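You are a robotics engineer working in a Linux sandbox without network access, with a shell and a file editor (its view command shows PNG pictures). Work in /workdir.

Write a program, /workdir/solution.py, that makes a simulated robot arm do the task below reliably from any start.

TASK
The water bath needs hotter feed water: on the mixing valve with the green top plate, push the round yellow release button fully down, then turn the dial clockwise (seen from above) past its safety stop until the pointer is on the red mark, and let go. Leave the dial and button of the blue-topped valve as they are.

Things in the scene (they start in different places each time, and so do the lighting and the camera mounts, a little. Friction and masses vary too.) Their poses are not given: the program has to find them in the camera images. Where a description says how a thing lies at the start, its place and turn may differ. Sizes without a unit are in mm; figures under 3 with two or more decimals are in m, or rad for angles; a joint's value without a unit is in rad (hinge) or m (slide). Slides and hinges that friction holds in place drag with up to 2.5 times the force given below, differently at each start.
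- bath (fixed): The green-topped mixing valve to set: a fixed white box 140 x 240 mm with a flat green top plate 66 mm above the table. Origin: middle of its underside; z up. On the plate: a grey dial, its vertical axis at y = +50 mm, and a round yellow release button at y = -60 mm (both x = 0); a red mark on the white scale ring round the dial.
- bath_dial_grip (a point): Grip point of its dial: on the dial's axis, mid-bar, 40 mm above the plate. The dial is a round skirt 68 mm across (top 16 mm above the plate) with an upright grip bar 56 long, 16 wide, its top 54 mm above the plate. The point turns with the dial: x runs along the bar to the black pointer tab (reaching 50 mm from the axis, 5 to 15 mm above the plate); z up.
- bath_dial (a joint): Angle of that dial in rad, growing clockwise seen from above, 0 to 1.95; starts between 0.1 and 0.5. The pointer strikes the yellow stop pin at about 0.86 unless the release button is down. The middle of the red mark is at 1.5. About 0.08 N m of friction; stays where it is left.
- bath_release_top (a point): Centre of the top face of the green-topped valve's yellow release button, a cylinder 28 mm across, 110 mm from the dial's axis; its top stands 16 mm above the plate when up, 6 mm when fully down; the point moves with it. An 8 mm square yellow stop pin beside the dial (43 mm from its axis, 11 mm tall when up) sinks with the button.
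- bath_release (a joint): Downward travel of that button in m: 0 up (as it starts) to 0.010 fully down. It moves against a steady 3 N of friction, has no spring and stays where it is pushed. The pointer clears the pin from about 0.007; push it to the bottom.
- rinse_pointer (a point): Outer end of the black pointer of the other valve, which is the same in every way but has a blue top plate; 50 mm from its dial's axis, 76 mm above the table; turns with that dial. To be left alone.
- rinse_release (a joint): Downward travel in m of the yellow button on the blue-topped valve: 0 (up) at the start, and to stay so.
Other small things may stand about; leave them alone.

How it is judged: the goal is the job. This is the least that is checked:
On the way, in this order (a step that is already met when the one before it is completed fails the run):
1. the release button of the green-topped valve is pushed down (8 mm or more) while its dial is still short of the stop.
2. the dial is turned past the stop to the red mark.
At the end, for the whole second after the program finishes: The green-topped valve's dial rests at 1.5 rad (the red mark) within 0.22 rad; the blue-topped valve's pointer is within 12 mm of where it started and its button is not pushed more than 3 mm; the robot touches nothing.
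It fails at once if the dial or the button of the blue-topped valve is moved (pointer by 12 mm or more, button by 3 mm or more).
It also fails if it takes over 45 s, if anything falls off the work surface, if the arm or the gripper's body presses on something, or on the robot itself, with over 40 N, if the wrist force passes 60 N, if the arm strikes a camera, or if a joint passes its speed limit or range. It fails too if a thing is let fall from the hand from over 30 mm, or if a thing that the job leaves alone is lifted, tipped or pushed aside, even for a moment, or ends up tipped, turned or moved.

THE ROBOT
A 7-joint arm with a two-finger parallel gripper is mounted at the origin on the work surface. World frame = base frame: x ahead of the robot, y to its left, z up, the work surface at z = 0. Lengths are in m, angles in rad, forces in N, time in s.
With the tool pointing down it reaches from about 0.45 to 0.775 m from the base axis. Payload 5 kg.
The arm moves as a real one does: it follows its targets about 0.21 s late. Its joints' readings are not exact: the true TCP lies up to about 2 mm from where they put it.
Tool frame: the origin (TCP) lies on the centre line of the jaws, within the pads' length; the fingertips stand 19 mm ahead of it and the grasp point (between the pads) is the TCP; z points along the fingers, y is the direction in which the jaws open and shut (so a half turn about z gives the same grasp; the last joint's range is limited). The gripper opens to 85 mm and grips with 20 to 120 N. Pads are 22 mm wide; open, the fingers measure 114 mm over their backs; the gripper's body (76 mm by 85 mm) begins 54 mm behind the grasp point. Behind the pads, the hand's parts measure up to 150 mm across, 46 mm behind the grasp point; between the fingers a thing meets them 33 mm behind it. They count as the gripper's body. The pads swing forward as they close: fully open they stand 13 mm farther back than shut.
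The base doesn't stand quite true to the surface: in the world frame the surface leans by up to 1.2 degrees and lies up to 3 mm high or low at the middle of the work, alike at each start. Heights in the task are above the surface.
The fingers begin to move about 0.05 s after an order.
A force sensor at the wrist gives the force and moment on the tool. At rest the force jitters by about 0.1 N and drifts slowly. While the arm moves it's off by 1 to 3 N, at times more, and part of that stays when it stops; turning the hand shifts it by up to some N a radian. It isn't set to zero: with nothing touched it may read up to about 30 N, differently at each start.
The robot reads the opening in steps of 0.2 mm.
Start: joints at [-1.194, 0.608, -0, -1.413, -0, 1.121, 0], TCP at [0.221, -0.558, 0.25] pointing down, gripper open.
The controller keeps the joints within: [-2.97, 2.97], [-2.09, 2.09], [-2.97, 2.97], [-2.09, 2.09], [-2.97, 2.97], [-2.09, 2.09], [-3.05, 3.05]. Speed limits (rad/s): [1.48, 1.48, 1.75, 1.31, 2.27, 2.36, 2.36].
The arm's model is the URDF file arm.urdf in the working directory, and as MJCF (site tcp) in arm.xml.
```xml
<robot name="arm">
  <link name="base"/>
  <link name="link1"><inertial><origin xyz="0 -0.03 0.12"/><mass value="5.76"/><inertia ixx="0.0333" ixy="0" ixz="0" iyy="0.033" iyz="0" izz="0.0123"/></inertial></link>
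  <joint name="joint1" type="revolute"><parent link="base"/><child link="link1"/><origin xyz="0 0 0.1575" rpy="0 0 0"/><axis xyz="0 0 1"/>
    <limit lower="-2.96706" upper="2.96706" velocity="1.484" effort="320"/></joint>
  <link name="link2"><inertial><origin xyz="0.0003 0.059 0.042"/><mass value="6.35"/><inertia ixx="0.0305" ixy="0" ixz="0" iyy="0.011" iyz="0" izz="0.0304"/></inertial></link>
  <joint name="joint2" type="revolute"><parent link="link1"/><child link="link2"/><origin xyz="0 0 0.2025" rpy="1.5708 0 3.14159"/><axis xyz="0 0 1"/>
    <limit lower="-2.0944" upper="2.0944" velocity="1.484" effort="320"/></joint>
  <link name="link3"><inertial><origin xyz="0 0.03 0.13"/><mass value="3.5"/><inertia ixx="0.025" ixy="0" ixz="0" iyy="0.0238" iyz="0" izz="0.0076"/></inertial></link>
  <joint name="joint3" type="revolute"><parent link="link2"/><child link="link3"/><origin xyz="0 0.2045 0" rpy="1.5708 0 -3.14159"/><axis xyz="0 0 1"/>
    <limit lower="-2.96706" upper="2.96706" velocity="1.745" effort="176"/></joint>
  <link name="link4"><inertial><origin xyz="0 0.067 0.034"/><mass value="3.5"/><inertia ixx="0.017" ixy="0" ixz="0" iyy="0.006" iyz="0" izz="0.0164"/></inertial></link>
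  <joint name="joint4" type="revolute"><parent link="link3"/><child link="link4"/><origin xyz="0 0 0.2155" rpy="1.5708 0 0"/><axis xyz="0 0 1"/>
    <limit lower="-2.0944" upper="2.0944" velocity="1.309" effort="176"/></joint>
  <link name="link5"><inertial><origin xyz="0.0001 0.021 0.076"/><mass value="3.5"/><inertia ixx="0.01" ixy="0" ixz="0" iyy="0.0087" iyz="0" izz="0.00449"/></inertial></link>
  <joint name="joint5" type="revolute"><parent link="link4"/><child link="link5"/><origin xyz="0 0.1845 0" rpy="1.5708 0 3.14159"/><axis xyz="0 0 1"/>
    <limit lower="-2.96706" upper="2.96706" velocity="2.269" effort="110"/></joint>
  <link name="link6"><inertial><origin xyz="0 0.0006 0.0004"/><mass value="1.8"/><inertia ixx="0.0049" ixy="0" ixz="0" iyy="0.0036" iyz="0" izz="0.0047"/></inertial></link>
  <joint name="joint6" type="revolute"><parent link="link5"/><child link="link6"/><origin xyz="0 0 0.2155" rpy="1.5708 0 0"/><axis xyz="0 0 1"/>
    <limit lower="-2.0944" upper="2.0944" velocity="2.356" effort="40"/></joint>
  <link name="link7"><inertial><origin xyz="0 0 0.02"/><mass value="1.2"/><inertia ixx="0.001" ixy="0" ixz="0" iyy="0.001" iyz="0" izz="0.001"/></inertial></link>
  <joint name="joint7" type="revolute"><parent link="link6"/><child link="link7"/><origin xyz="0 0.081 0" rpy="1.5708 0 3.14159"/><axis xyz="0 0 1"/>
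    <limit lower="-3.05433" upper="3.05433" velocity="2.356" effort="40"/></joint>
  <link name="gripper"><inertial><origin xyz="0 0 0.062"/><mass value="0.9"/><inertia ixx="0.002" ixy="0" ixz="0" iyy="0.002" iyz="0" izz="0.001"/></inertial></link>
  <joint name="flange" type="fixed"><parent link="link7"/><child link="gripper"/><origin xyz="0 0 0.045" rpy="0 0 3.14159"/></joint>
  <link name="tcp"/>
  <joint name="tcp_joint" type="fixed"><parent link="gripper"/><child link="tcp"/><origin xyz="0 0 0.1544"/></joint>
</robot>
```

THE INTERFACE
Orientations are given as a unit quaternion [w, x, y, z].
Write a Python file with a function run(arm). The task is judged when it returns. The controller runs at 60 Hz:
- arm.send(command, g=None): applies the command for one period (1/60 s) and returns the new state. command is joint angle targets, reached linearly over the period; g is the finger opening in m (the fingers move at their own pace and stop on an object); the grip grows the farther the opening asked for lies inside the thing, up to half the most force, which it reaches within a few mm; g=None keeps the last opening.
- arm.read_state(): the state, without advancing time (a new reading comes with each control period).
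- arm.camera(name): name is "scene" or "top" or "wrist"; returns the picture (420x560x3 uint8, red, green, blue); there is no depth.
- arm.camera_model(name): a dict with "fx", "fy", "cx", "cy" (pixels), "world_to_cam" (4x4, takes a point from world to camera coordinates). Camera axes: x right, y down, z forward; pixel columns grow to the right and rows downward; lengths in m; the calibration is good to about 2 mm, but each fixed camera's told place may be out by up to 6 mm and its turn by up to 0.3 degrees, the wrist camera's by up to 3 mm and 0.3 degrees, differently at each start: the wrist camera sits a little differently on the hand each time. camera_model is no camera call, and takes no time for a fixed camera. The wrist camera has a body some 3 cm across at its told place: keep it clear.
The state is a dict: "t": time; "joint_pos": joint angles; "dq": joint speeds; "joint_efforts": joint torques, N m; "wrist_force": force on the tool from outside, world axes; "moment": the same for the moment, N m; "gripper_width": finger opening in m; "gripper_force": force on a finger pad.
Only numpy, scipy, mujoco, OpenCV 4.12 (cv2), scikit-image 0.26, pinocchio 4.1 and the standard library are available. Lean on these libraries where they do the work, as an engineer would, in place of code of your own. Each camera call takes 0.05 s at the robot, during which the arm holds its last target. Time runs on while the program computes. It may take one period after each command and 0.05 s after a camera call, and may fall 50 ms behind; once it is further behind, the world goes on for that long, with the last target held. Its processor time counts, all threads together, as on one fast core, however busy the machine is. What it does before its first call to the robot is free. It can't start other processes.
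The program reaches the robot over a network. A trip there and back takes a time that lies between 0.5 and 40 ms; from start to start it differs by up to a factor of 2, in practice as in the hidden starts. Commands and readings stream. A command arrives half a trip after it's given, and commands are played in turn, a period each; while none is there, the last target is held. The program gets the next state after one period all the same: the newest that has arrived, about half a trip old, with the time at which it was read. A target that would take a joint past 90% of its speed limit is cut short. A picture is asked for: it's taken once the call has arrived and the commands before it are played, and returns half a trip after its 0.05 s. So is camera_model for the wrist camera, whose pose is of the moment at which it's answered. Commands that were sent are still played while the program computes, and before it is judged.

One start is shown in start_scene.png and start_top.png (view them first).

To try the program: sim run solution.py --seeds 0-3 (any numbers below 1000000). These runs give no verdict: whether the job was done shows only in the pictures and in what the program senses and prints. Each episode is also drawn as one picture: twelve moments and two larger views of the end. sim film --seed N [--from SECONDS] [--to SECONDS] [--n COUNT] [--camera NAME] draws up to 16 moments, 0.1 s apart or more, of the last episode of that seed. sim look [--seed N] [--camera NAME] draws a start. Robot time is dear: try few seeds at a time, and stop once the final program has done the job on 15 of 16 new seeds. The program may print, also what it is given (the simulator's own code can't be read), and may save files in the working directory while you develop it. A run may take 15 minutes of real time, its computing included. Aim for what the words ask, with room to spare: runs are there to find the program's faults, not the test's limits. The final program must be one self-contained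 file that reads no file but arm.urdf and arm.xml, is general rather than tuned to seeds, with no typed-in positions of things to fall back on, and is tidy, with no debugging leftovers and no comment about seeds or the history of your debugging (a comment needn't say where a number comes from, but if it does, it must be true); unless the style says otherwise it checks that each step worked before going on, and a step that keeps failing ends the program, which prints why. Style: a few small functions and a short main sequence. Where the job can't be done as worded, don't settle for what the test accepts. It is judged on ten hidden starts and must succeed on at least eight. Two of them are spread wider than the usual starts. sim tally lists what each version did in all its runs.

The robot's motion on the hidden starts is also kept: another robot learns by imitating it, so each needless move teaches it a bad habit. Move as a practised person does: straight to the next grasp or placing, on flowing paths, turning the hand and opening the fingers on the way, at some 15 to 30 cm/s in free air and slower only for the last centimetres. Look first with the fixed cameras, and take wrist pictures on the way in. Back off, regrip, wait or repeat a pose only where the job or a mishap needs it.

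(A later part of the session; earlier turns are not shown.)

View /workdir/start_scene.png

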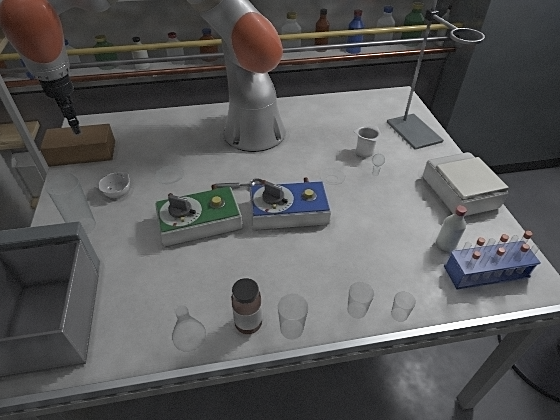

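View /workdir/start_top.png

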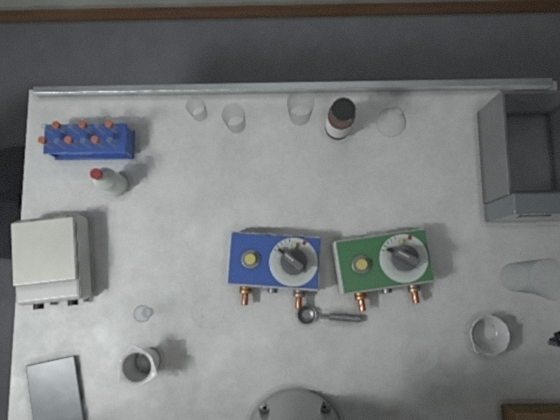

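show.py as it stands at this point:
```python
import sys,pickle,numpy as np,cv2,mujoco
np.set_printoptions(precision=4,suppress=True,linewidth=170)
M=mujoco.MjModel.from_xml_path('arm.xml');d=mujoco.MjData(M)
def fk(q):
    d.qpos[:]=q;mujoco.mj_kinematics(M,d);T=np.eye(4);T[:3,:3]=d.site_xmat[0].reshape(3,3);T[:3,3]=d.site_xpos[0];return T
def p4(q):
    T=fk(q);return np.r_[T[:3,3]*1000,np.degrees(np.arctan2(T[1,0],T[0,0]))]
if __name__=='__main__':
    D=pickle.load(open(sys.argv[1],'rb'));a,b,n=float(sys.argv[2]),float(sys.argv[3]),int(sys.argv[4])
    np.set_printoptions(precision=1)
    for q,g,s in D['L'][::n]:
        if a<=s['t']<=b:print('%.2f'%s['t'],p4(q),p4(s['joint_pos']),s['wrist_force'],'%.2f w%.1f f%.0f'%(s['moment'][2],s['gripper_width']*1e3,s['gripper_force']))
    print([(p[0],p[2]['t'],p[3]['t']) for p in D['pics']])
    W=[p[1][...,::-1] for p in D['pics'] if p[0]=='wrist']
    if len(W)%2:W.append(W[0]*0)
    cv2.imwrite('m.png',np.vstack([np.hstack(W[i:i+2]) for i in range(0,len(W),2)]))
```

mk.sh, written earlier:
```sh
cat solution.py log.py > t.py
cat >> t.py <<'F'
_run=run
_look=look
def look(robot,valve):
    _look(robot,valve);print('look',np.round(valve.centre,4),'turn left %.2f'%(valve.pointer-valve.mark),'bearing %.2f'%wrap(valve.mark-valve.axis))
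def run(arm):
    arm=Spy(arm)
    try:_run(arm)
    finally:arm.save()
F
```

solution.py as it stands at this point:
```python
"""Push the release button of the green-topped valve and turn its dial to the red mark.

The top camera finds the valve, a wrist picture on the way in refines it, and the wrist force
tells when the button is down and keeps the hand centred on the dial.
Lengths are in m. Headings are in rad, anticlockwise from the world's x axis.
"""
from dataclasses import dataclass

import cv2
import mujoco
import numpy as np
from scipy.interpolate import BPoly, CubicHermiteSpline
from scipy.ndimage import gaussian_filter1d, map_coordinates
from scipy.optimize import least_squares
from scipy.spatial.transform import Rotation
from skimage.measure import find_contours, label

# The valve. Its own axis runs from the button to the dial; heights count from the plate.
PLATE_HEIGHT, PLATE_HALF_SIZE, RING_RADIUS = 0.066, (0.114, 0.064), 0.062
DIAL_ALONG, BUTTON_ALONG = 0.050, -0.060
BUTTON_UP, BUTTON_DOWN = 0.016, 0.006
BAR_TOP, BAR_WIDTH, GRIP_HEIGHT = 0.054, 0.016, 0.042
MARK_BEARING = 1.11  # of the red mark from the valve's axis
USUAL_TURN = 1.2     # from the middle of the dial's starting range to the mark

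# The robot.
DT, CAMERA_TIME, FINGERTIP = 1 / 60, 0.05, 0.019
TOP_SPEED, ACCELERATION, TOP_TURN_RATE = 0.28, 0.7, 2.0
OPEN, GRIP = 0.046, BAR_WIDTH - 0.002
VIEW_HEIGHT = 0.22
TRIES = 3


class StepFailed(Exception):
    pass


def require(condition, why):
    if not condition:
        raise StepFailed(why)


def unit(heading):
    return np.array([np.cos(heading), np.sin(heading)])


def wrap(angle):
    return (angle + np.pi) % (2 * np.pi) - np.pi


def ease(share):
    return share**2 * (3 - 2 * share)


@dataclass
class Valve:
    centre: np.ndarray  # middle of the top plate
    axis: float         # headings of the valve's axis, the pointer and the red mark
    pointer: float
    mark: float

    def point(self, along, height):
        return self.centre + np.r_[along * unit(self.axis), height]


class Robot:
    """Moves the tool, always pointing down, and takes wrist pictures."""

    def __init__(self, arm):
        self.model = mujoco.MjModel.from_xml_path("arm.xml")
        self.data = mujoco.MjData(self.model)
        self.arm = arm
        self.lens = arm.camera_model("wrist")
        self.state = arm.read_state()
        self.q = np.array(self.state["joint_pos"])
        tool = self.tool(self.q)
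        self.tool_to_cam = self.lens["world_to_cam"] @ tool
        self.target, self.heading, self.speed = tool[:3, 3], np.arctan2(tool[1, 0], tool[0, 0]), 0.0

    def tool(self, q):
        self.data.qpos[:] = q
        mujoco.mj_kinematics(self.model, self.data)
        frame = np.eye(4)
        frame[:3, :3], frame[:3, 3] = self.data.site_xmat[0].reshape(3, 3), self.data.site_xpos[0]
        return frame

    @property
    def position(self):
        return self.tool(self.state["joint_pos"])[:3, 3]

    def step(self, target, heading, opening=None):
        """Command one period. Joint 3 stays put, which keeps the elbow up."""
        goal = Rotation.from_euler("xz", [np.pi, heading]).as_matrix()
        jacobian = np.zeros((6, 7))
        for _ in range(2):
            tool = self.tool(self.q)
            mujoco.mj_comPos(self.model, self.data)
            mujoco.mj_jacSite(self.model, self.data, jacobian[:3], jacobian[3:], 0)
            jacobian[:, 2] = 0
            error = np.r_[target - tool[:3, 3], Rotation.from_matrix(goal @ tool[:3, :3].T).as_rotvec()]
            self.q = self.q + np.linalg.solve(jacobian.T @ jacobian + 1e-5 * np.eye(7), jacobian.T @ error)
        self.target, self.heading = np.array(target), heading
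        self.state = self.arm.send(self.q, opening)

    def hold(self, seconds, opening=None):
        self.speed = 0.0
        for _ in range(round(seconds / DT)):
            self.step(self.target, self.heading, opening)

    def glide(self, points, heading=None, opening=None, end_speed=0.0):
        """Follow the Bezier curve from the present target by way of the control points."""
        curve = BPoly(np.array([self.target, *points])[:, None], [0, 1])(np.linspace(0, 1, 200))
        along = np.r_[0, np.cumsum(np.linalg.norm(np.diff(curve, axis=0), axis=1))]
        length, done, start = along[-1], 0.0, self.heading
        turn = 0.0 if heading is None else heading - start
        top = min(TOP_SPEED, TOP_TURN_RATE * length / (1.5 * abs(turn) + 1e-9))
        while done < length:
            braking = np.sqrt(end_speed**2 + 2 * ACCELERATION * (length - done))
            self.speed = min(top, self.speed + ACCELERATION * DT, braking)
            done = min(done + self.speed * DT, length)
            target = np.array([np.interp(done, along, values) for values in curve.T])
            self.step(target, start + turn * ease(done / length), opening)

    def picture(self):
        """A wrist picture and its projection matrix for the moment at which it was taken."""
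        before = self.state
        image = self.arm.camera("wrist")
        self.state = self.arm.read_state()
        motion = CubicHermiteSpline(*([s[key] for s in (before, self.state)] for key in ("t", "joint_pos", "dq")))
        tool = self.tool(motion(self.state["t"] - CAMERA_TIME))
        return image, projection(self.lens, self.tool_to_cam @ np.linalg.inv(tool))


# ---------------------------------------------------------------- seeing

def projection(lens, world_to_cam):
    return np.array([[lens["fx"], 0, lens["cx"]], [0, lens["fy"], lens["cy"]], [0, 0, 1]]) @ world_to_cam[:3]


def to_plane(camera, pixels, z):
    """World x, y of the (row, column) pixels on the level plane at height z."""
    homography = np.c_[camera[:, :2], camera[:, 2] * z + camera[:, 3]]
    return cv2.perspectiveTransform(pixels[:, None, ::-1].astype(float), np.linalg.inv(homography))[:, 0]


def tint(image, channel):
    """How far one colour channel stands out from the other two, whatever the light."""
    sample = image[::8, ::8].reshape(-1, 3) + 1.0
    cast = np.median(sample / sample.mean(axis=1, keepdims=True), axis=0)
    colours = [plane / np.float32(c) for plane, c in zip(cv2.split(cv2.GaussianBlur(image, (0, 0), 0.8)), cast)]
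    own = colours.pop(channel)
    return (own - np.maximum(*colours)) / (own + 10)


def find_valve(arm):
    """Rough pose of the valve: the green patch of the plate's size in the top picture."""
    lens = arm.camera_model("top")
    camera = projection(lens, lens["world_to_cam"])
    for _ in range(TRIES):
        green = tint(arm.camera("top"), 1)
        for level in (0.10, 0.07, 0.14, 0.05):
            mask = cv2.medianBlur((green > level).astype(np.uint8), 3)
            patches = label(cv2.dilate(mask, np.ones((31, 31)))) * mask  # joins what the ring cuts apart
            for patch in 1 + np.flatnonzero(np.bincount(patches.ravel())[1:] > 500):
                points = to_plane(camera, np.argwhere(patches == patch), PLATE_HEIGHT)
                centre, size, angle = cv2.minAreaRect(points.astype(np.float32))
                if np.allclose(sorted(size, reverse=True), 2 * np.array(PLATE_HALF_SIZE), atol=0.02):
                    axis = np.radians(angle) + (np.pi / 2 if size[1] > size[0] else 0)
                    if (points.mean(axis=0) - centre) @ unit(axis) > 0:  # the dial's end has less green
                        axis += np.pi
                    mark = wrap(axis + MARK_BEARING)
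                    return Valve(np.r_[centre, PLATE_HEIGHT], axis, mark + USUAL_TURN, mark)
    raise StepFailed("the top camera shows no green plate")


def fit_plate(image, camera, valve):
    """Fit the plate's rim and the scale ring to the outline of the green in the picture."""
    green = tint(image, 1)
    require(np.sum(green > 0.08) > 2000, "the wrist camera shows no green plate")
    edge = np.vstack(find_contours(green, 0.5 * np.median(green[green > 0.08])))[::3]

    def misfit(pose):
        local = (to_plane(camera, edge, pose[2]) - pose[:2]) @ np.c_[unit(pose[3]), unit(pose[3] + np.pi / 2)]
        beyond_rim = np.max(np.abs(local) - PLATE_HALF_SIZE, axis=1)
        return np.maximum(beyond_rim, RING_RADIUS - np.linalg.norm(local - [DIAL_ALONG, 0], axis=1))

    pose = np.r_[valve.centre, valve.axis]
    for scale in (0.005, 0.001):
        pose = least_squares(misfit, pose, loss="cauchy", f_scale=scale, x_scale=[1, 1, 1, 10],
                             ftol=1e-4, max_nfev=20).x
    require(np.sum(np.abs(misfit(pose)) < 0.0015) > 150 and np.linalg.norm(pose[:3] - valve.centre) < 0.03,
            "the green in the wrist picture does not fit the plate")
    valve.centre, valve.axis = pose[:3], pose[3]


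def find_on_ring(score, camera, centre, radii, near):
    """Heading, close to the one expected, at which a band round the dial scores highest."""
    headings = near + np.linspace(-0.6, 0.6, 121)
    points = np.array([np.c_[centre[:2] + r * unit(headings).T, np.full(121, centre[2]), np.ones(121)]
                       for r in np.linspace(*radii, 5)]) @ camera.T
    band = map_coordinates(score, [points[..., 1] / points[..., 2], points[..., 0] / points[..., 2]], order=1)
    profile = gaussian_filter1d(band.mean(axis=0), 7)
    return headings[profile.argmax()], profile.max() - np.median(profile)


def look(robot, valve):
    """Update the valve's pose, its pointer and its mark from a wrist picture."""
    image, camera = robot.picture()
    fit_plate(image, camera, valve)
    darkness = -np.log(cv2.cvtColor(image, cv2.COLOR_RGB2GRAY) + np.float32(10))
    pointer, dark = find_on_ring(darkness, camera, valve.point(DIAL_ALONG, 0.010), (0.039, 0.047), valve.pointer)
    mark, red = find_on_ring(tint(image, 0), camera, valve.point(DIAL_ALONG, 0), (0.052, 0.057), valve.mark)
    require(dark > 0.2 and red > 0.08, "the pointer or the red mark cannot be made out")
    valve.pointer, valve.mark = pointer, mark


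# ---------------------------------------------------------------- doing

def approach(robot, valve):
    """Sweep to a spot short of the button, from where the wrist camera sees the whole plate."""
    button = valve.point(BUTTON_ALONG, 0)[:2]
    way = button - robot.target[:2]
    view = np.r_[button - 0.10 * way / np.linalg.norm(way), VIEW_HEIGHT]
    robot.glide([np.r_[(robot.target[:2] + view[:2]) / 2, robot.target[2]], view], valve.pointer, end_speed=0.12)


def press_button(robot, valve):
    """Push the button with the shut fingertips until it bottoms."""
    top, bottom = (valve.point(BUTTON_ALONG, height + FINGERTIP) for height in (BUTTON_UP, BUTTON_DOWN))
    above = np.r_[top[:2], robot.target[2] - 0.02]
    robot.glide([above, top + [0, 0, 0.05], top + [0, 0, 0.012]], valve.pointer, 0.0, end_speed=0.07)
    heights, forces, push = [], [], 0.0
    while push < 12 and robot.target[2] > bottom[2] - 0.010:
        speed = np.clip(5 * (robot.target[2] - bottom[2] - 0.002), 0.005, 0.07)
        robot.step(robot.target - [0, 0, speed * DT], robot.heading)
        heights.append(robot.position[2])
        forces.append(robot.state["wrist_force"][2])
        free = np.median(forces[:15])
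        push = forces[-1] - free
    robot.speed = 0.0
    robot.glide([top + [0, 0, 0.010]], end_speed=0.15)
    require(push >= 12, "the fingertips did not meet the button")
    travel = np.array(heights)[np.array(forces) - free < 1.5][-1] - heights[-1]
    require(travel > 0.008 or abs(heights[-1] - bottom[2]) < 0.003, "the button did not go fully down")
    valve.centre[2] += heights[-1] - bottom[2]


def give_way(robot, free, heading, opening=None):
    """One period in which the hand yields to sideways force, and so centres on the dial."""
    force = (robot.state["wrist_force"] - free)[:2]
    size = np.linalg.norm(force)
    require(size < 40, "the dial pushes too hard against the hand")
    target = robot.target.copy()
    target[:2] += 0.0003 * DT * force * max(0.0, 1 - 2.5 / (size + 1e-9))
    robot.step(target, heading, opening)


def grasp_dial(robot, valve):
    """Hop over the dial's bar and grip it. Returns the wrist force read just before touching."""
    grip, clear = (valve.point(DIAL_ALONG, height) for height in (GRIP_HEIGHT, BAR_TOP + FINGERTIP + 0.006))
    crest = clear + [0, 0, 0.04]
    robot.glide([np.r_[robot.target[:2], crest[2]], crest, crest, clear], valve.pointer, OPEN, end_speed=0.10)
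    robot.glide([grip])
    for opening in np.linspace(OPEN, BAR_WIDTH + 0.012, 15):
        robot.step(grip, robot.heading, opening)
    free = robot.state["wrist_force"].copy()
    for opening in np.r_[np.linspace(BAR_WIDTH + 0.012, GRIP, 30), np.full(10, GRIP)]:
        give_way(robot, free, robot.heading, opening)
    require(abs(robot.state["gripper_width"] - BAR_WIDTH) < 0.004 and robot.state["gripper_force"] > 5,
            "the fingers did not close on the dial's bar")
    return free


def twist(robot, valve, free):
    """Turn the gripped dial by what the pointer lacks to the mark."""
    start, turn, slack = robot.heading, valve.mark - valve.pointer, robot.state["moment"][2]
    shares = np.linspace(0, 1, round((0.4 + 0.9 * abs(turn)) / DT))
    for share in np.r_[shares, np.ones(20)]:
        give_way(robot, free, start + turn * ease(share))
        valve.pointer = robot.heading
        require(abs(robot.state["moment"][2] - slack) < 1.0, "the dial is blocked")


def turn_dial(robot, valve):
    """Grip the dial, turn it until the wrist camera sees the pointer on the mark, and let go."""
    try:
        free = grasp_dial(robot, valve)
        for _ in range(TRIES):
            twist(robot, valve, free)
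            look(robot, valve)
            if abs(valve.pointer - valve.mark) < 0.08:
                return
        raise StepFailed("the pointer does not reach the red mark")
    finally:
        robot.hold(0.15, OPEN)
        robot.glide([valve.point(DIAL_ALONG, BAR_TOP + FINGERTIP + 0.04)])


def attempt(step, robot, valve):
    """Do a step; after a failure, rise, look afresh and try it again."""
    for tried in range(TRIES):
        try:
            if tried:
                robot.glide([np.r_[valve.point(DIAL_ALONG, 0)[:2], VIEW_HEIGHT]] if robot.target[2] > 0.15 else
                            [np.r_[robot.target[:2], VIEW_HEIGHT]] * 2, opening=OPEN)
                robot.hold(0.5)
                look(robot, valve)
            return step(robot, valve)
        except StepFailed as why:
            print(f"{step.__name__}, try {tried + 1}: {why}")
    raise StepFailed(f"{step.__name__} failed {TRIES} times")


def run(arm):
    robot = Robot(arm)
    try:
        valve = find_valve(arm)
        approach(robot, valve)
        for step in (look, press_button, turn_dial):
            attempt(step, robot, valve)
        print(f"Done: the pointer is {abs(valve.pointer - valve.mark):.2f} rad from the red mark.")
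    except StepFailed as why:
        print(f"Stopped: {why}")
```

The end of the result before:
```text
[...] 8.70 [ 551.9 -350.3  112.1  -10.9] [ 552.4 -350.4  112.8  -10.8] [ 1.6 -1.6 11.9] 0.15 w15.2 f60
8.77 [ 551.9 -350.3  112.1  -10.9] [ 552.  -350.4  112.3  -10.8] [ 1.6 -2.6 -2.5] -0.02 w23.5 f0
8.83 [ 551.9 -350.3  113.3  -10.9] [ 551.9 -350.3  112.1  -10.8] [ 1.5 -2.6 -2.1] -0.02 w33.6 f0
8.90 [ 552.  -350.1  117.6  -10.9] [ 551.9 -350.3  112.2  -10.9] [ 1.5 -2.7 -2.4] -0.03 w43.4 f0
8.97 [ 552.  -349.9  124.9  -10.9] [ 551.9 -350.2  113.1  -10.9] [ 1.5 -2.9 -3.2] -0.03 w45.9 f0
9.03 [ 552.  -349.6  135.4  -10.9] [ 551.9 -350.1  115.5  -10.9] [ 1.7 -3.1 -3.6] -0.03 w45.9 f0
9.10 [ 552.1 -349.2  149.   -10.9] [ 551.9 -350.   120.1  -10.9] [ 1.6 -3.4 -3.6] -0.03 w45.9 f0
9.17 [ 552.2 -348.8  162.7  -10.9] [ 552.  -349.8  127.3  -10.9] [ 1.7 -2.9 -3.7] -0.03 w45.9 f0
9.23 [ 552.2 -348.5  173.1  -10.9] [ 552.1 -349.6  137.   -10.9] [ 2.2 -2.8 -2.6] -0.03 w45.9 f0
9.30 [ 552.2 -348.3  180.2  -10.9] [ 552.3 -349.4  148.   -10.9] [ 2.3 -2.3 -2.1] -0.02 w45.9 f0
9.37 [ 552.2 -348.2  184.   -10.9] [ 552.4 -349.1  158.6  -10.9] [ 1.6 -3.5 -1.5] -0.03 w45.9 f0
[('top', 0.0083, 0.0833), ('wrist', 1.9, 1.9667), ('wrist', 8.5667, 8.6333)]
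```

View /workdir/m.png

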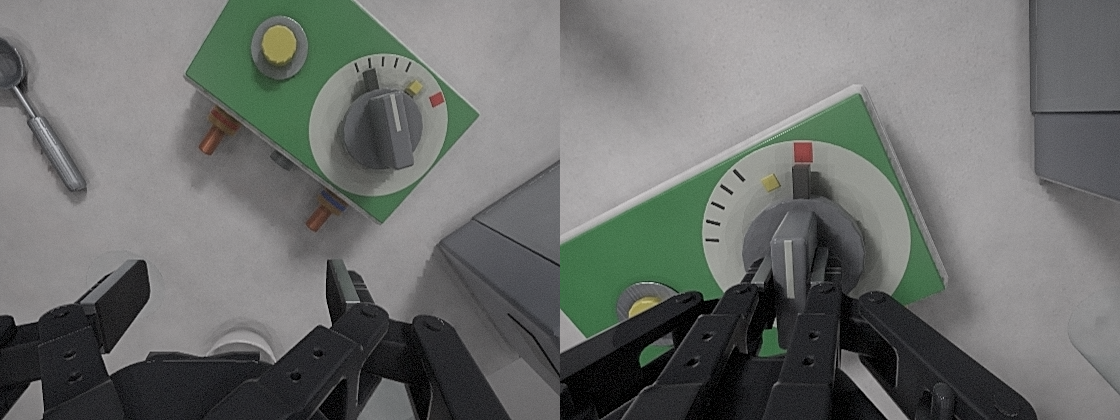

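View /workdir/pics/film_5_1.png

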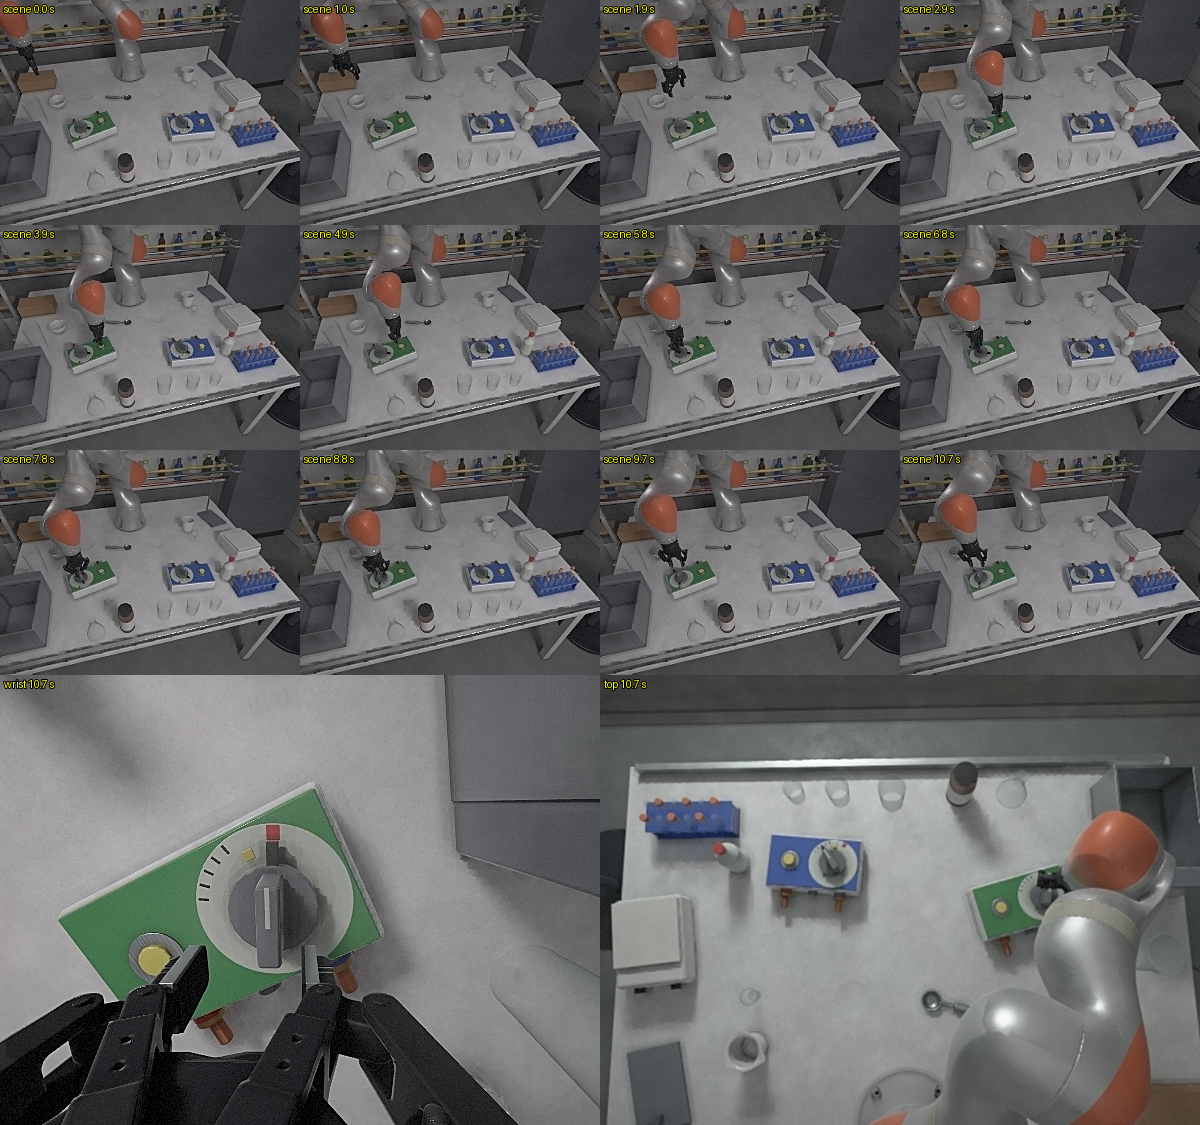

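```bash
cd /workdir; python - <<'E'
s=open('solution.py').read()
def rep(a,b):
    global s
    assert s.count(a)==1,a
    s=s.replace(a,b)
def between(a,b,new):
    global s
    i,j=s.index(a),s.index(b);s=s[:i]+new+s[j:]
rep("VIEW_HEIGHT = 0.22\nTRIES = 3\n","VIEW_HEIGHT, SWEEP_RADIUS = 0.22, 0.48\nPUSH_FORCE, ON_MARK, TRIES = 12.0, 0.12, 3\n")
between("def approach(","def press_button(",'''def approach(robot, valve):
    """Sweep round the base to a spot short of the button, from where the wrist camera sees the plate."""
    button = valve.point(BUTTON_ALONG, 0)[:2]
    bend = (robot.target[:2] + button) / 2
    bend *= max(1.0, 2 * SWEEP_RADIUS / np.linalg.norm(bend) - 1)
    view = button - 0.09 * (button - bend) / np.linalg.norm(button - bend)
    robot.glide([np.r_[bend, robot.target[2]], np.r_[view, VIEW_HEIGHT]], valve.pointer, end_speed=0.12)


''')
rep("while push < 12 and","while push < PUSH_FORCE and")
rep("require(push >= 12,","require(push >= PUSH_FORCE,")
rep("0.005, 0.07)","0.006, 0.07)")
between("def give_way(","def run(",'''def give_way(robot, free, heading, opening=None):
    """One period in which the hand yields to force, and so centres on the dial. Returns that force."""
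    force = robot.state["wrist_force"] - free
    size = np.linalg.norm(force)
    require(size < 40, "the dial pushes too hard against the hand")
    robot.step(robot.target + 0.00025 * DT * force * (1 - 2.5 / max(size, 2.5)), heading, opening)
    return size


def grasp_dial(robot, valve):
    """Hop over the dial's bar and grip it. Returns the wrist force read just before touching."""
    grip, clear = (valve.point(DIAL_ALONG, height) for height in (GRIP_HEIGHT, BAR_TOP + FINGERTIP + 0.006))
    crest = clear + [0, 0, 0.04]
    robot.glide([np.r_[robot.target[:2], crest[2]], crest, crest, clear], valve.pointer, OPEN, end_speed=0.10)
    robot.glide([grip])
    for opening in np.linspace(OPEN, BAR_WIDTH + 0.014, 12):
        robot.step(grip, robot.heading, opening)
    free = robot.state["wrist_force"].copy()
    for _ in range(round(3 / DT)):
        if give_way(robot, free, robot.heading, opening) < 15:
            opening = max(GRIP, opening - 0.03 * DT)
        if robot.state["gripper_force"] > 30:
            break
    require(abs(robot.state["gripper_width"] - BAR_WIDTH) < 0.004 and robot.state["gripper_force"] > 20,
            "the fingers did not close on the dial's bar")
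    return free


def twist(robot, valve, free):
    """Turn the gripped dial by what the pointer lacks to the mark."""
    start, turn, first_moment = robot.heading, valve.mark - valve.pointer, robot.state["moment"][2]
    shares = np.linspace(0, 1, round((0.4 + 0.9 * abs(turn)) / DT))
    for share in np.r_[shares, np.ones(15)]:
        give_way(robot, free, start + turn * ease(share), GRIP)
        valve.pointer = robot.heading
        require(abs(robot.state["moment"][2] - first_moment) < 1.0, "the dial is blocked")


def turn_dial(robot, valve):
    """Grip the dial, turn it until the wrist camera sees the pointer on the mark, and let go."""
    if valve.on_mark():
        return
    try:
        free = grasp_dial(robot, valve)
        for _ in range(TRIES):
            twist(robot, valve, free)
            look(robot, valve)
            if valve.on_mark():
                return
        raise StepFailed("the pointer does not reach the red mark")
    finally:
        robot.hold(0.15, OPEN)
        robot.glide([robot.target + [0, 0, 0.07]])


def look_afresh(robot, valve):
    """Rise to above the dial and look from a standstill."""
    view = np.r_[valve.point(DIAL_ALONG, 0)[:2], VIEW_HEIGHT]
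    robot.glide([np.r_[robot.target[:2], VIEW_HEIGHT], view], opening=OPEN)
    robot.hold(0.4)
    look(robot, valve)


def attempt(step, robot, valve):
    """Do a step, and if it fails look afresh and try it again."""
    for tried in range(TRIES):
        try:
            if tried:
                look_afresh(robot, valve)
            return step(robot, valve)
        except StepFailed as why:
            print(f"{step.__name__}, try {tried + 1}: {why}")
    raise StepFailed(f"{step.__name__} failed {TRIES} times")


''')
rep('''np.r_[along * unit(self.axis), height]
''','''np.r_[along * unit(self.axis), height]

    def on_mark(self):
        return abs(self.pointer - self.mark) < ON_MARK
''')
open('solution.py','w').write(s)
E
cat > kin.py <<'E'
from show import *
import solution as S,itertools
class A:
    def __init__(s):s.Q=[np.array([-1.194,.608,0,-1.413,0,1.121,0])]
    def camera_model(s,n):return {'world_to_cam':np.eye(4)}
    def read_state(s):return dict(joint_pos=s.Q[-1],wrist_force=np.zeros(3),moment=np.zeros(3),gripper_force=50,gripper_width=.016)
    def send(s,q,g):s.Q.append(q);return s.read_state()
lim=np.array([2.97,2.09,2.97,2.09,2.97,2.09,3.05]);vl=np.array([1.48,1.48,1.75,1.31,2.27,2.36,2.36])
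for x,y in itertools.product((.41,.44,.55,.68),(-.34,-.12,.08,.33)):
  o=[]
  for yaw in (-.8,0,.8):
    a=A();r=S.Robot(a);ax=-np.pi/2+yaw;v=S.Valve(np.array([x,y,.066]),ax,ax+1.11+1.2,ax+1.11)
    S.approach(r,v);v.pointer+=.2;n=len(a.Q)
    top=v.point(-.06,.035);r.glide([np.r_[top[:2],.2],top+[0,0,.05],top],v.pointer);S.twist(r,v,S.grasp_dial(r,v))
    Q=np.array(a.Q);sp=(abs(np.diff(Q,axis=0))*60/vl).max(0)
    o.append('r%.2f/%.2f lim %.2f(app %.2f) sp %.2f j%d'%(np.linalg.norm(top[:2]),np.linalg.norm(v.point(.05,0)[:2]),(lim-abs(Q)).min(),(lim-abs(Q[:n])).min(),sp.max(),sp.argmax()+1))
  print(x,y,o)
E
python kin.py
```

```text
0.41 -0.34 ['r0.54/0.53 lim 0.35(app 0.43) sp 0.57 j7', 'r0.50/0.57 lim 0.25(app 0.33) sp 0.72 j7', 'r0.47/0.58 lim 0.18(app 0.31) sp 0.78 j7']
0.41 -0.12 ['r0.46/0.40 lim -0.02(app 0.18) sp 0.54 j7', 'r0.41/0.44 lim 0.01(app 0.10) sp 0.54 j7', 'r0.38/0.47 lim -0.10(app 0.04) sp 0.69 j7']
0.41 0.08 ['r0.47/0.38 lim -0.09(app 0.19) sp 0.54 j7', 'r0.43/0.41 lim 0.00(app 0.11) sp 0.54 j7', 'r0.39/0.45 lim -0.07(app 0.00) sp 0.54 j7']
0.41 0.33 ['r0.59/0.48 lim 0.19(app 0.31) sp 0.65 j4', 'r0.57/0.50 lim 0.25(app 0.31) sp 0.54 j7', 'r0.52/0.53 lim 0.26(app 0.26) sp 0.54 j7']
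0.44 -0.34 ['r0.57/0.55 lim 0.42(app 0.49) sp 0.54 j7', 'r0.52/0.59 lim 0.33(app 0.38) sp 0.71 j7', 'r0.50/0.61 lim 0.25(app 0.35) sp 0.77 j7']
0.44 -0.12 ['r0.49/0.43 lim 0.06(app 0.23) sp 0.54 j7', 'r0.44/0.47 lim 0.09(app 0.16) sp 0.54 j7', 'r0.40/0.50 lim -0.02(app 0.09) sp 0.69 j7']
0.44 0.08 ['r0.50/0.41 lim -0.01(app 0.25) sp 0.54 j7', 'r0.46/0.44 lim 0.09(app 0.18) sp 0.54 j7', 'r0.42/0.48 lim 0.01(app 0.07) sp 0.54 j7']
0.44 0.33 ['r0.61/0.50 lim 0.26(app 0.31) sp 0.67 j4', 'r0.59/0.52 lim 0.31(app 0.31) sp 0.54 j7', 'r0.54/0.56 lim 0.29(app 0.29) sp 0.54 j7']
0.55 -0.34 ['r0.66/0.64 lim 0.62(app 0.62) sp 0.54 j7', 'r0.62/0.67 lim 0.56(app 0.56) sp 0.67 j7', 'r0.59/0.70 lim 0.53(app 0.53) sp 0.90 j4']
0.55 -0.12 ['r0.60/0.54 lim 0.38(app 0.39) sp 0.54 j7', 'r0.55/0.58 lim 0.31(app 0.31) sp 0.54 j7', 'r0.51/0.61 lim 0.26(app 0.26) sp 0.66 j7']
0.55 0.08 ['r0.61/0.52 lim 0.29(app 0.29) sp 0.55 j4', 'r0.57/0.55 lim 0.29(app 0.29) sp 0.54 j7', 'r0.52/0.59 lim 0.27(app 0.27) sp 0.54 j7']
0.55 0.33 ['r0.70/0.59 lim 0.27(app 0.27) sp 0.77 j4', 'r0.67/0.62 lim 0.29(app 0.29) sp 0.54 j7', 'r0.63/0.66 lim 0.30(app 0.30) sp 0.54 j7']
0.68 -0.34 ['r0.78/0.75 lim 0.67(app 0.67) sp 0.65 j4', 'r0.74/0.78 lim 0.65(app 0.65) sp 0.77 j4', 'r0.70/0.81 lim 0.57(app 0.64) sp 1.95 j4']
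0.68 -0.12 ['r0.73/0.66 lim 0.52(app 0.52) sp 0.54 j7', 'r0.68/0.70 lim 0.47(app 0.47) sp 0.54 j7', 'r0.64/0.73 lim 0.44(app 0.44) sp 0.90 j4']
0.68 0.08 ['r0.73/0.65 lim 0.37(app 0.37) sp 0.70 j4', 'r0.69/0.68 lim 0.32(app 0.32) sp 0.54 j7', 'r0.65/0.72 lim 0.28(app 0.28) sp 0.67 j4']
0.68 0.33 ['r0.81/0.71 lim 0.22(app 0.22) sp 1.35 j4', 'r0.78/0.74 lim 0.23(app 0.23) sp 0.80 j4', 'r0.74/0.77 lim 0.26(app 0.26) sp 0.56 j4']
```

```bash
cd /workdir; sh mk.sh; for s in 113 118 121 123 125; do sim run t.py --seeds $s; done
```

```text
seed 113: ran (10.8 s)
  peaks (forces smoothed over 0.04 s; joint_speed as a share of its limit): {'wrist_N': 28.31, 'joint_speed': 0.49}
  printed:
    look [0.4407 0.1105 0.0659] turn left 1.11 bearing 1.12
    look [0.4409 0.1071 0.0679] turn left -0.02 bearing 1.13
    Done: the pointer is 0.02 rad from the red mark.
    d/r2153212.pkl
seed 113 drawn, picture: /workdir/pics/film_6_113.png
1 run
seed 118: ran (10.02 s)
  peaks (forces smoothed over 0.04 s; joint_speed as a share of its limit): {'wrist_N': 21.37, 'joint_speed': 0.48}
  printed:
    look [ 0.6343 -0.2009  0.0711] turn left 1.02 bearing 1.12
    look [ 0.6376 -0.2017  0.0716] turn left -0.01 bearing 1.13
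    Done: the pointer is 0.01 rad from the red mark.
    d/r2153343.pkl
seed 118 drawn, picture: /workdir/pics/film_7_118.png
1 run
seed 121: ran (12.27 s)
  peaks (forces smoothed over 0.04 s; joint_speed as a share of its limit): {'wrist_N': 21.89, 'joint_speed': 0.52}
  printed:
    look [0.5764 0.2651 0.0704] turn left 1.38 bearing 1.13
    look [0.5784 0.2618 0.0697] turn left 0.01 bearing 1.13
    Done: the pointer is 0.01 rad from the red mark.
    d/r2153486.pkl
seed 121 drawn, picture: /workdir/pics/film_8_121.png
1 run
seed 123: ran (9.61 s)
  peaks (forces smoothed over 0.04 s; joint_speed as a share of its limit): {'wrist_N': 20.82, 'joint_speed': 0.48}
  printed:
    look [ 0.4875 -0.292   0.0711] turn left 1.03 bearing 1.12
    look [ 0.489  -0.2924  0.0716] turn left -0.11 bearing 1.12
    Done: the pointer is 0.11 rad from the red mark.
    d/r2153609.pkl
seed 123 drawn, picture: /workdir/pics/film_9_123.png
1 run
seed 125: ran (11.92 s)
  peaks (forces smoothed over 0.04 s; joint_speed as a share of its limit): {'wrist_N': 20.3, 'joint_speed': 0.52}
  printed:
    look [0.5617 0.292  0.0682] turn left 1.31 bearing 1.12
    look [0.5561 0.2908 0.0556] turn left 0.02 bearing 1.12
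    Done: the pointer is 0.02 rad from the red mark.
    d/r2153755.pkl
seed 125 drawn, picture: /workdir/pics/film_10_125.png
1 run
```

```bash
cd /workdir; cat > g.py <<'E'
import sys,pickle,cv2,numpy as np,solution as S
R=[]
for f in sys.argv[1:]:
    W=[p[1] for p in pickle.load(open(f,'rb'))['pics'] if p[0]=='wrist'][:2];o=[]
    for w in W:
        g=S.tint(w,1);w=w[...,::-1].copy()
        for c in S.find_contours(g,.5*np.median(g[g>.08])):c=c.astype(int);w[c[:,0],c[:,1]]=(255,0,255)
        o.append(w)
    R.append(np.hstack(o))
cv2.imwrite('m.png',np.vstack(R))
E
python g.py d/r2153609.pkl d/r2153755.pkl d/r2153486.pkl
```

View /workdir/m.png

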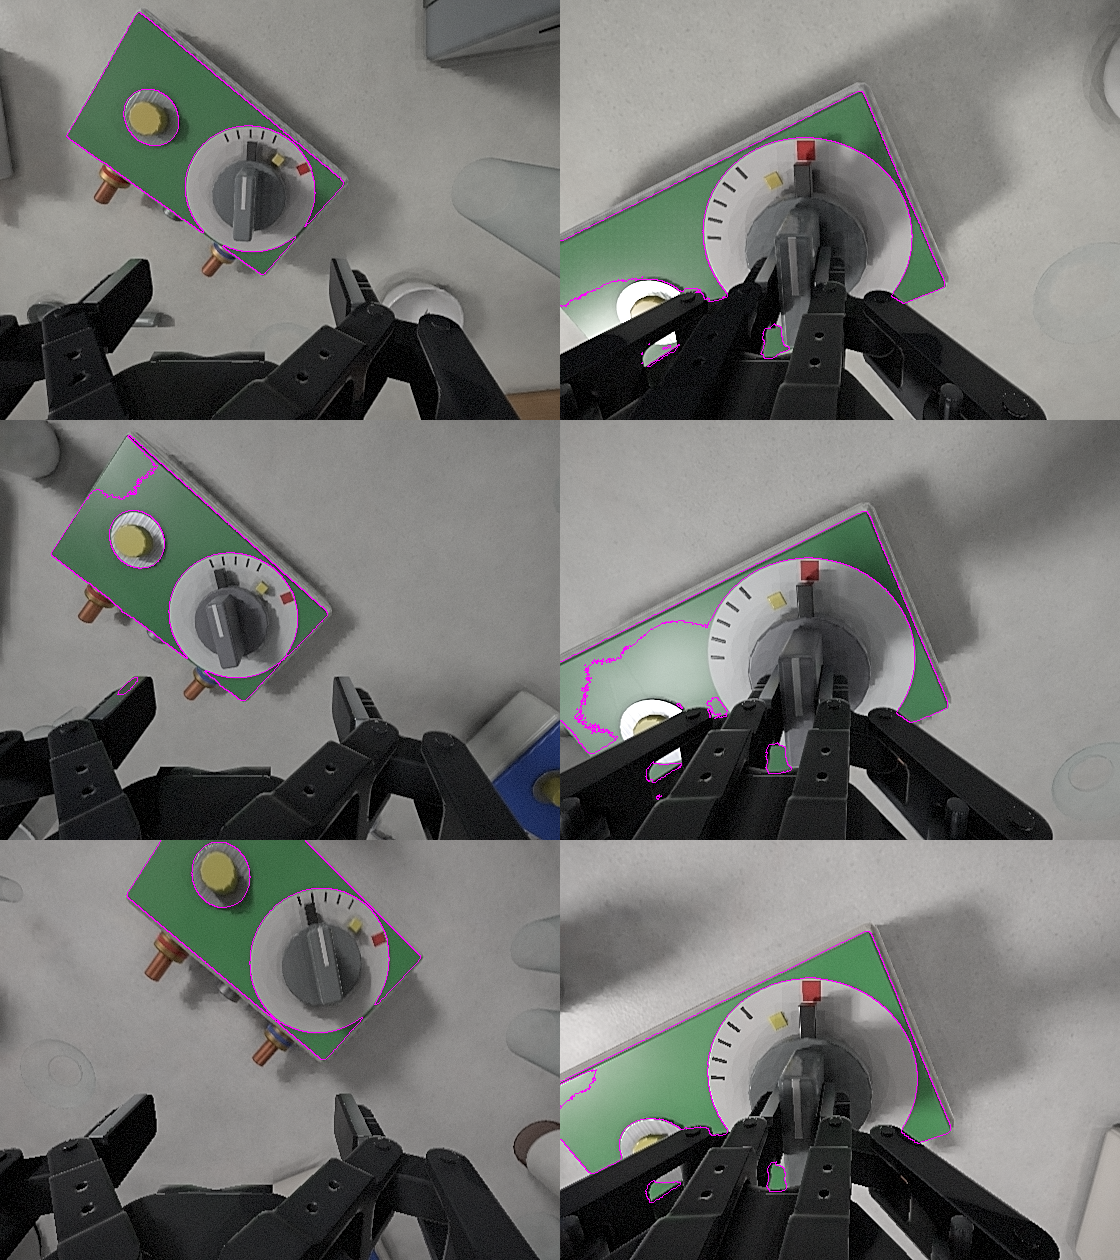

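```bash
cd /workdir; python - <<'E'
s=open('solution.py').read()
a="    edge = np.vstack(find_contours(green, 0.5 * np.median(green[green > 0.08])))[::3]\n"
assert a in s
s=s.replace(a,'''    level = 0.45 * np.median(green[green > 0.08])
    edge = np.vstack(find_contours(green, level))[::3]
    slope = np.hypot(*np.gradient(cv2.GaussianBlur(green, (0, 0), 1.5)))
    edge = edge[map_coordinates(slope, edge.T, order=1) > 0.15 * level]  # glare has soft edges
''')
open('solution.py','w').write(s)
E
cat > off3.py <<'E'
from show import *
import solution as S,time,glob
class A:
    def __init__(s,i,m):s.i=i;s.m=m
    def camera(s,n):return s.i
    def camera_model(s,n):return s.m
def cases():
  for f in sorted(glob.glob('d/r*.pkl'))[2:]:
    D=pickle.load(open(f,'rb'));ms=D['models'][0]
    v=S.find_valve(A(D['pics'][0][1],D['models'][1][1]))
    for k,(n,img,b,a,_) in enumerate(D['pics'][1:3]):
        sp=S.CubicHermiteSpline([b['t'],a['t']],[b['joint_pos'],a['joint_pos']],[b['dq'],a['dq']])
        cam=S.projection(ms[1],ms[1]['world_to_cam']@fk(ms[2]['joint_pos'])@np.linalg.inv(fk(sp(a['t']-.05))))
        if k:v.pointer=v.mark
        yield f,k,img,cam,v
if __name__=='__main__':
  import copy;rng=np.random.default_rng(0)
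  for f,k,img,cam,v in cases():
    v0=copy.deepcopy(v);t=time.process_time();S.fit_plate(img,cam,v);t=time.process_time()-t
    g=cv2.cvtColor(img,cv2.COLOR_RGB2GRAY);lg=np.log(g+np.float32(10))
    m,red=S.find_on_ring(S.tint(img,0),cam,v.point(.05,0),(.052,.057),v.mark)
    p,d=S.find_on_ring(-lg,cam,v.point(.05,.01),(.039,.047),v.pointer)
    p2,d2=S.find_on_ring(cv2.morphologyEx(lg,cv2.MORPH_TOPHAT,np.ones((13,13))),cam,v.point(.05,.054),(.014,.023),v.pointer)
    E=[]
    for i in range(8):
        c=cam@np.r_[v.centre+np.r_[rng.uniform(-.1,.1,2),0],1];yy,xx=np.mgrid[:420,:560]
        gl=np.exp(-((xx-c[0]/c[2])**2+(yy-c[1]/c[2])**2)/2/(70+30*k)**2)[...,None]*.7*(g>35)[...,None]
        w=copy.deepcopy(v0)
        try:S.fit_plate((img*(1-gl)+255*gl).astype('u1'),cam,w);E.append(abs(w.centre-v.centre).max()*1e3)
        except S.StepFailed:E.append(-1)
    print(f,k,v.centre,'%.3f red %.2f tab %.2f (%.2f) stripe %.2f (%.2f)'%(t,red,p-m,d,p2-m,d2),np.round(E,1))
E
python off3.py
```

```text
d/r2152125.pkl 0 [ 0.5357 -0.3014  0.0714] 0.014 red 0.34 tab 1.41 (0.52) stripe 1.39 (0.33) [0.5 0.2 0.3 0.9 0.9 0.1 0.2 0.5]
d/r2152125.pkl 1 [ 0.5395 -0.2999  0.0714] 0.014 red 0.38 tab -0.05 (0.52) stripe -0.62 (0.54) [0.2 0.2 0.4 0.5 0.1 0.2 0.4 0.2]
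d/r2152138.pkl 0 [0.5291 0.2705 0.067 ] 0.012 red 0.39 tab 1.12 (0.78) stripe 1.23 (0.34) [0.4 0.1 1.9 0.7 0.2 0.3 1.5 0.5]
d/r2152138.pkl 1 [0.529  0.2722 0.0672] 0.016 red 0.39 tab -0.02 (0.51) stripe 0.05 (0.33) [0.8 0.3 0.8 1.3 0.7 1.4 0.3 0.3]
d/r2153212.pkl 0 [0.4408 0.1105 0.0663] 0.013 red 0.39 tab 1.11 (0.32) stripe 1.25 (0.40) [0.5 0.4 1.7 1.1 0.7 0.1 1.6 0.4]
d/r2153212.pkl 1 [0.441  0.107  0.0678] 0.014 red 0.45 tab -0.02 (0.43) stripe -0.62 (0.45) [0.6 0.6 0.3 0.5 0.5 0.4 0.4 0.3]
d/r2153343.pkl 0 [ 0.6342 -0.201   0.071 ] 0.012 red 0.44 tab 1.02 (0.55) stripe 1.11 (0.31) [0.5 0.3 1.6 0.2 0.4 2.1 0.5 1.4]
d/r2153343.pkl 1 [ 0.6377 -0.2019  0.0717] 0.015 red 0.45 tab -0.01 (0.52) stripe -0.61 (0.55) [0.8 0.7 1.1 1.1 0.1 0.9 0.6 0.3]
d/r2153486.pkl 0 [0.5764 0.265  0.0704] 0.013 red 0.42 tab 1.38 (1.01) stripe 1.43 (0.39) [0.6 0.6 1.2 0.6 1.1 1.7 0.6 1.7]
d/r2153486.pkl 1 [0.5786 0.2619 0.0694] 0.016 red 0.44 tab 0.01 (0.58) stripe -0.62 (0.39) [1.5 0.8 1.6 0.4 0.5 1.4 0.1 0.6]
d/r2153609.pkl 0 [ 0.4875 -0.292   0.0714] 0.013 red 0.47 tab 1.03 (0.44) stripe 1.10 (0.35) [0.4 0.4 0.3 0.3 0.5 0.3 1.1 0.5]
d/r2153609.pkl 1 [ 0.489  -0.2925  0.0716] 0.013 red 0.49 tab -0.11 (0.59) stripe -0.01 (0.34) [0.1 0.3 0.3 1.  0.2 0.3 0.4 1.2]
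d/r2153755.pkl 0 [0.562  0.292  0.0689] 0.014 red 0.42 tab 1.32 (0.83) stripe 1.45 (0.36) [0.4 0.3 0.6 0.3 0.5 0.5 0.5 0.2]
d/r2153755.pkl 1 [0.5618 0.2904 0.0686] 0.014 red 0.42 tab -0.01 (0.44) stripe 0.03 (0.26) [0.7 0.3 0.2 0.2 0.6 0.5 0.5 0.4]
```

```bash
cd /workdir; cat > off4.py <<'E'
from off3 import *
T=[]
for f,k,img,cam,v in cases():
    S.fit_plate(img,cam,v);lg=np.log(cv2.cvtColor(img,cv2.COLOR_RGB2GRAY)+np.float32(10))
    m,red=S.find_on_ring(S.tint(img,0),cam,v.point(.05,0),(.052,.057),v.mark)
    near=m+(1.2 if k==0 else 0);h=near+np.linspace(-.6,.6,121);c=v.point(.05,.015)
    P=np.array([np.c_[c[:2]+r*S.unit(h).T,np.full(121,c[2]),np.ones(121)] for r in np.linspace(.058,.03,57)])@cam.T
    B=S.map_coordinates(lg,[P[...,1]/P[...,2],P[...,0]/P[...,2]],order=1)
    pr=B[22:38].mean(0);d=S.gaussian_filter1d(pr,2,order=1)
    w=11;sc=-d[:-2*w]+d[2*w:];j=sc.argmax()+w
    im=cv2.cvtColor(np.clip((np.exp(B)-10)*1.5,0,255).astype('u1'),cv2.COLOR_GRAY2BGR);im[:8,j]=(0,0,255);im[-8:,60]=(0,255,0);T.append(cv2.resize(im,None,fx=3,fy=3))
    print(k,'%.2f'%(h[j]-m),sc.max())
while len(T)%4:T.append(T[0]*0)
cv2.imwrite('m.png',np.vstack([np.hstack(T[i:i+4]) for i in range(0,len(T),4)]))
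E
python off4.py
```

View /workdir/m.png

```text
0 1.41 0.15306076
1 -0.01 0.115788415
0 1.13 0.19922484
1 0.00 0.18983957
0 1.14 0.21132419
1 -0.01 0.16180713
0 1.05 0.19427589
1 0.01 0.1512096
0 1.39 0.3233243
1 0.00 0.21661037
0 1.05 0.17936689
1 -0.22 0.116608195
0 1.36 0.24203339
1 0.02 0.18200092
```

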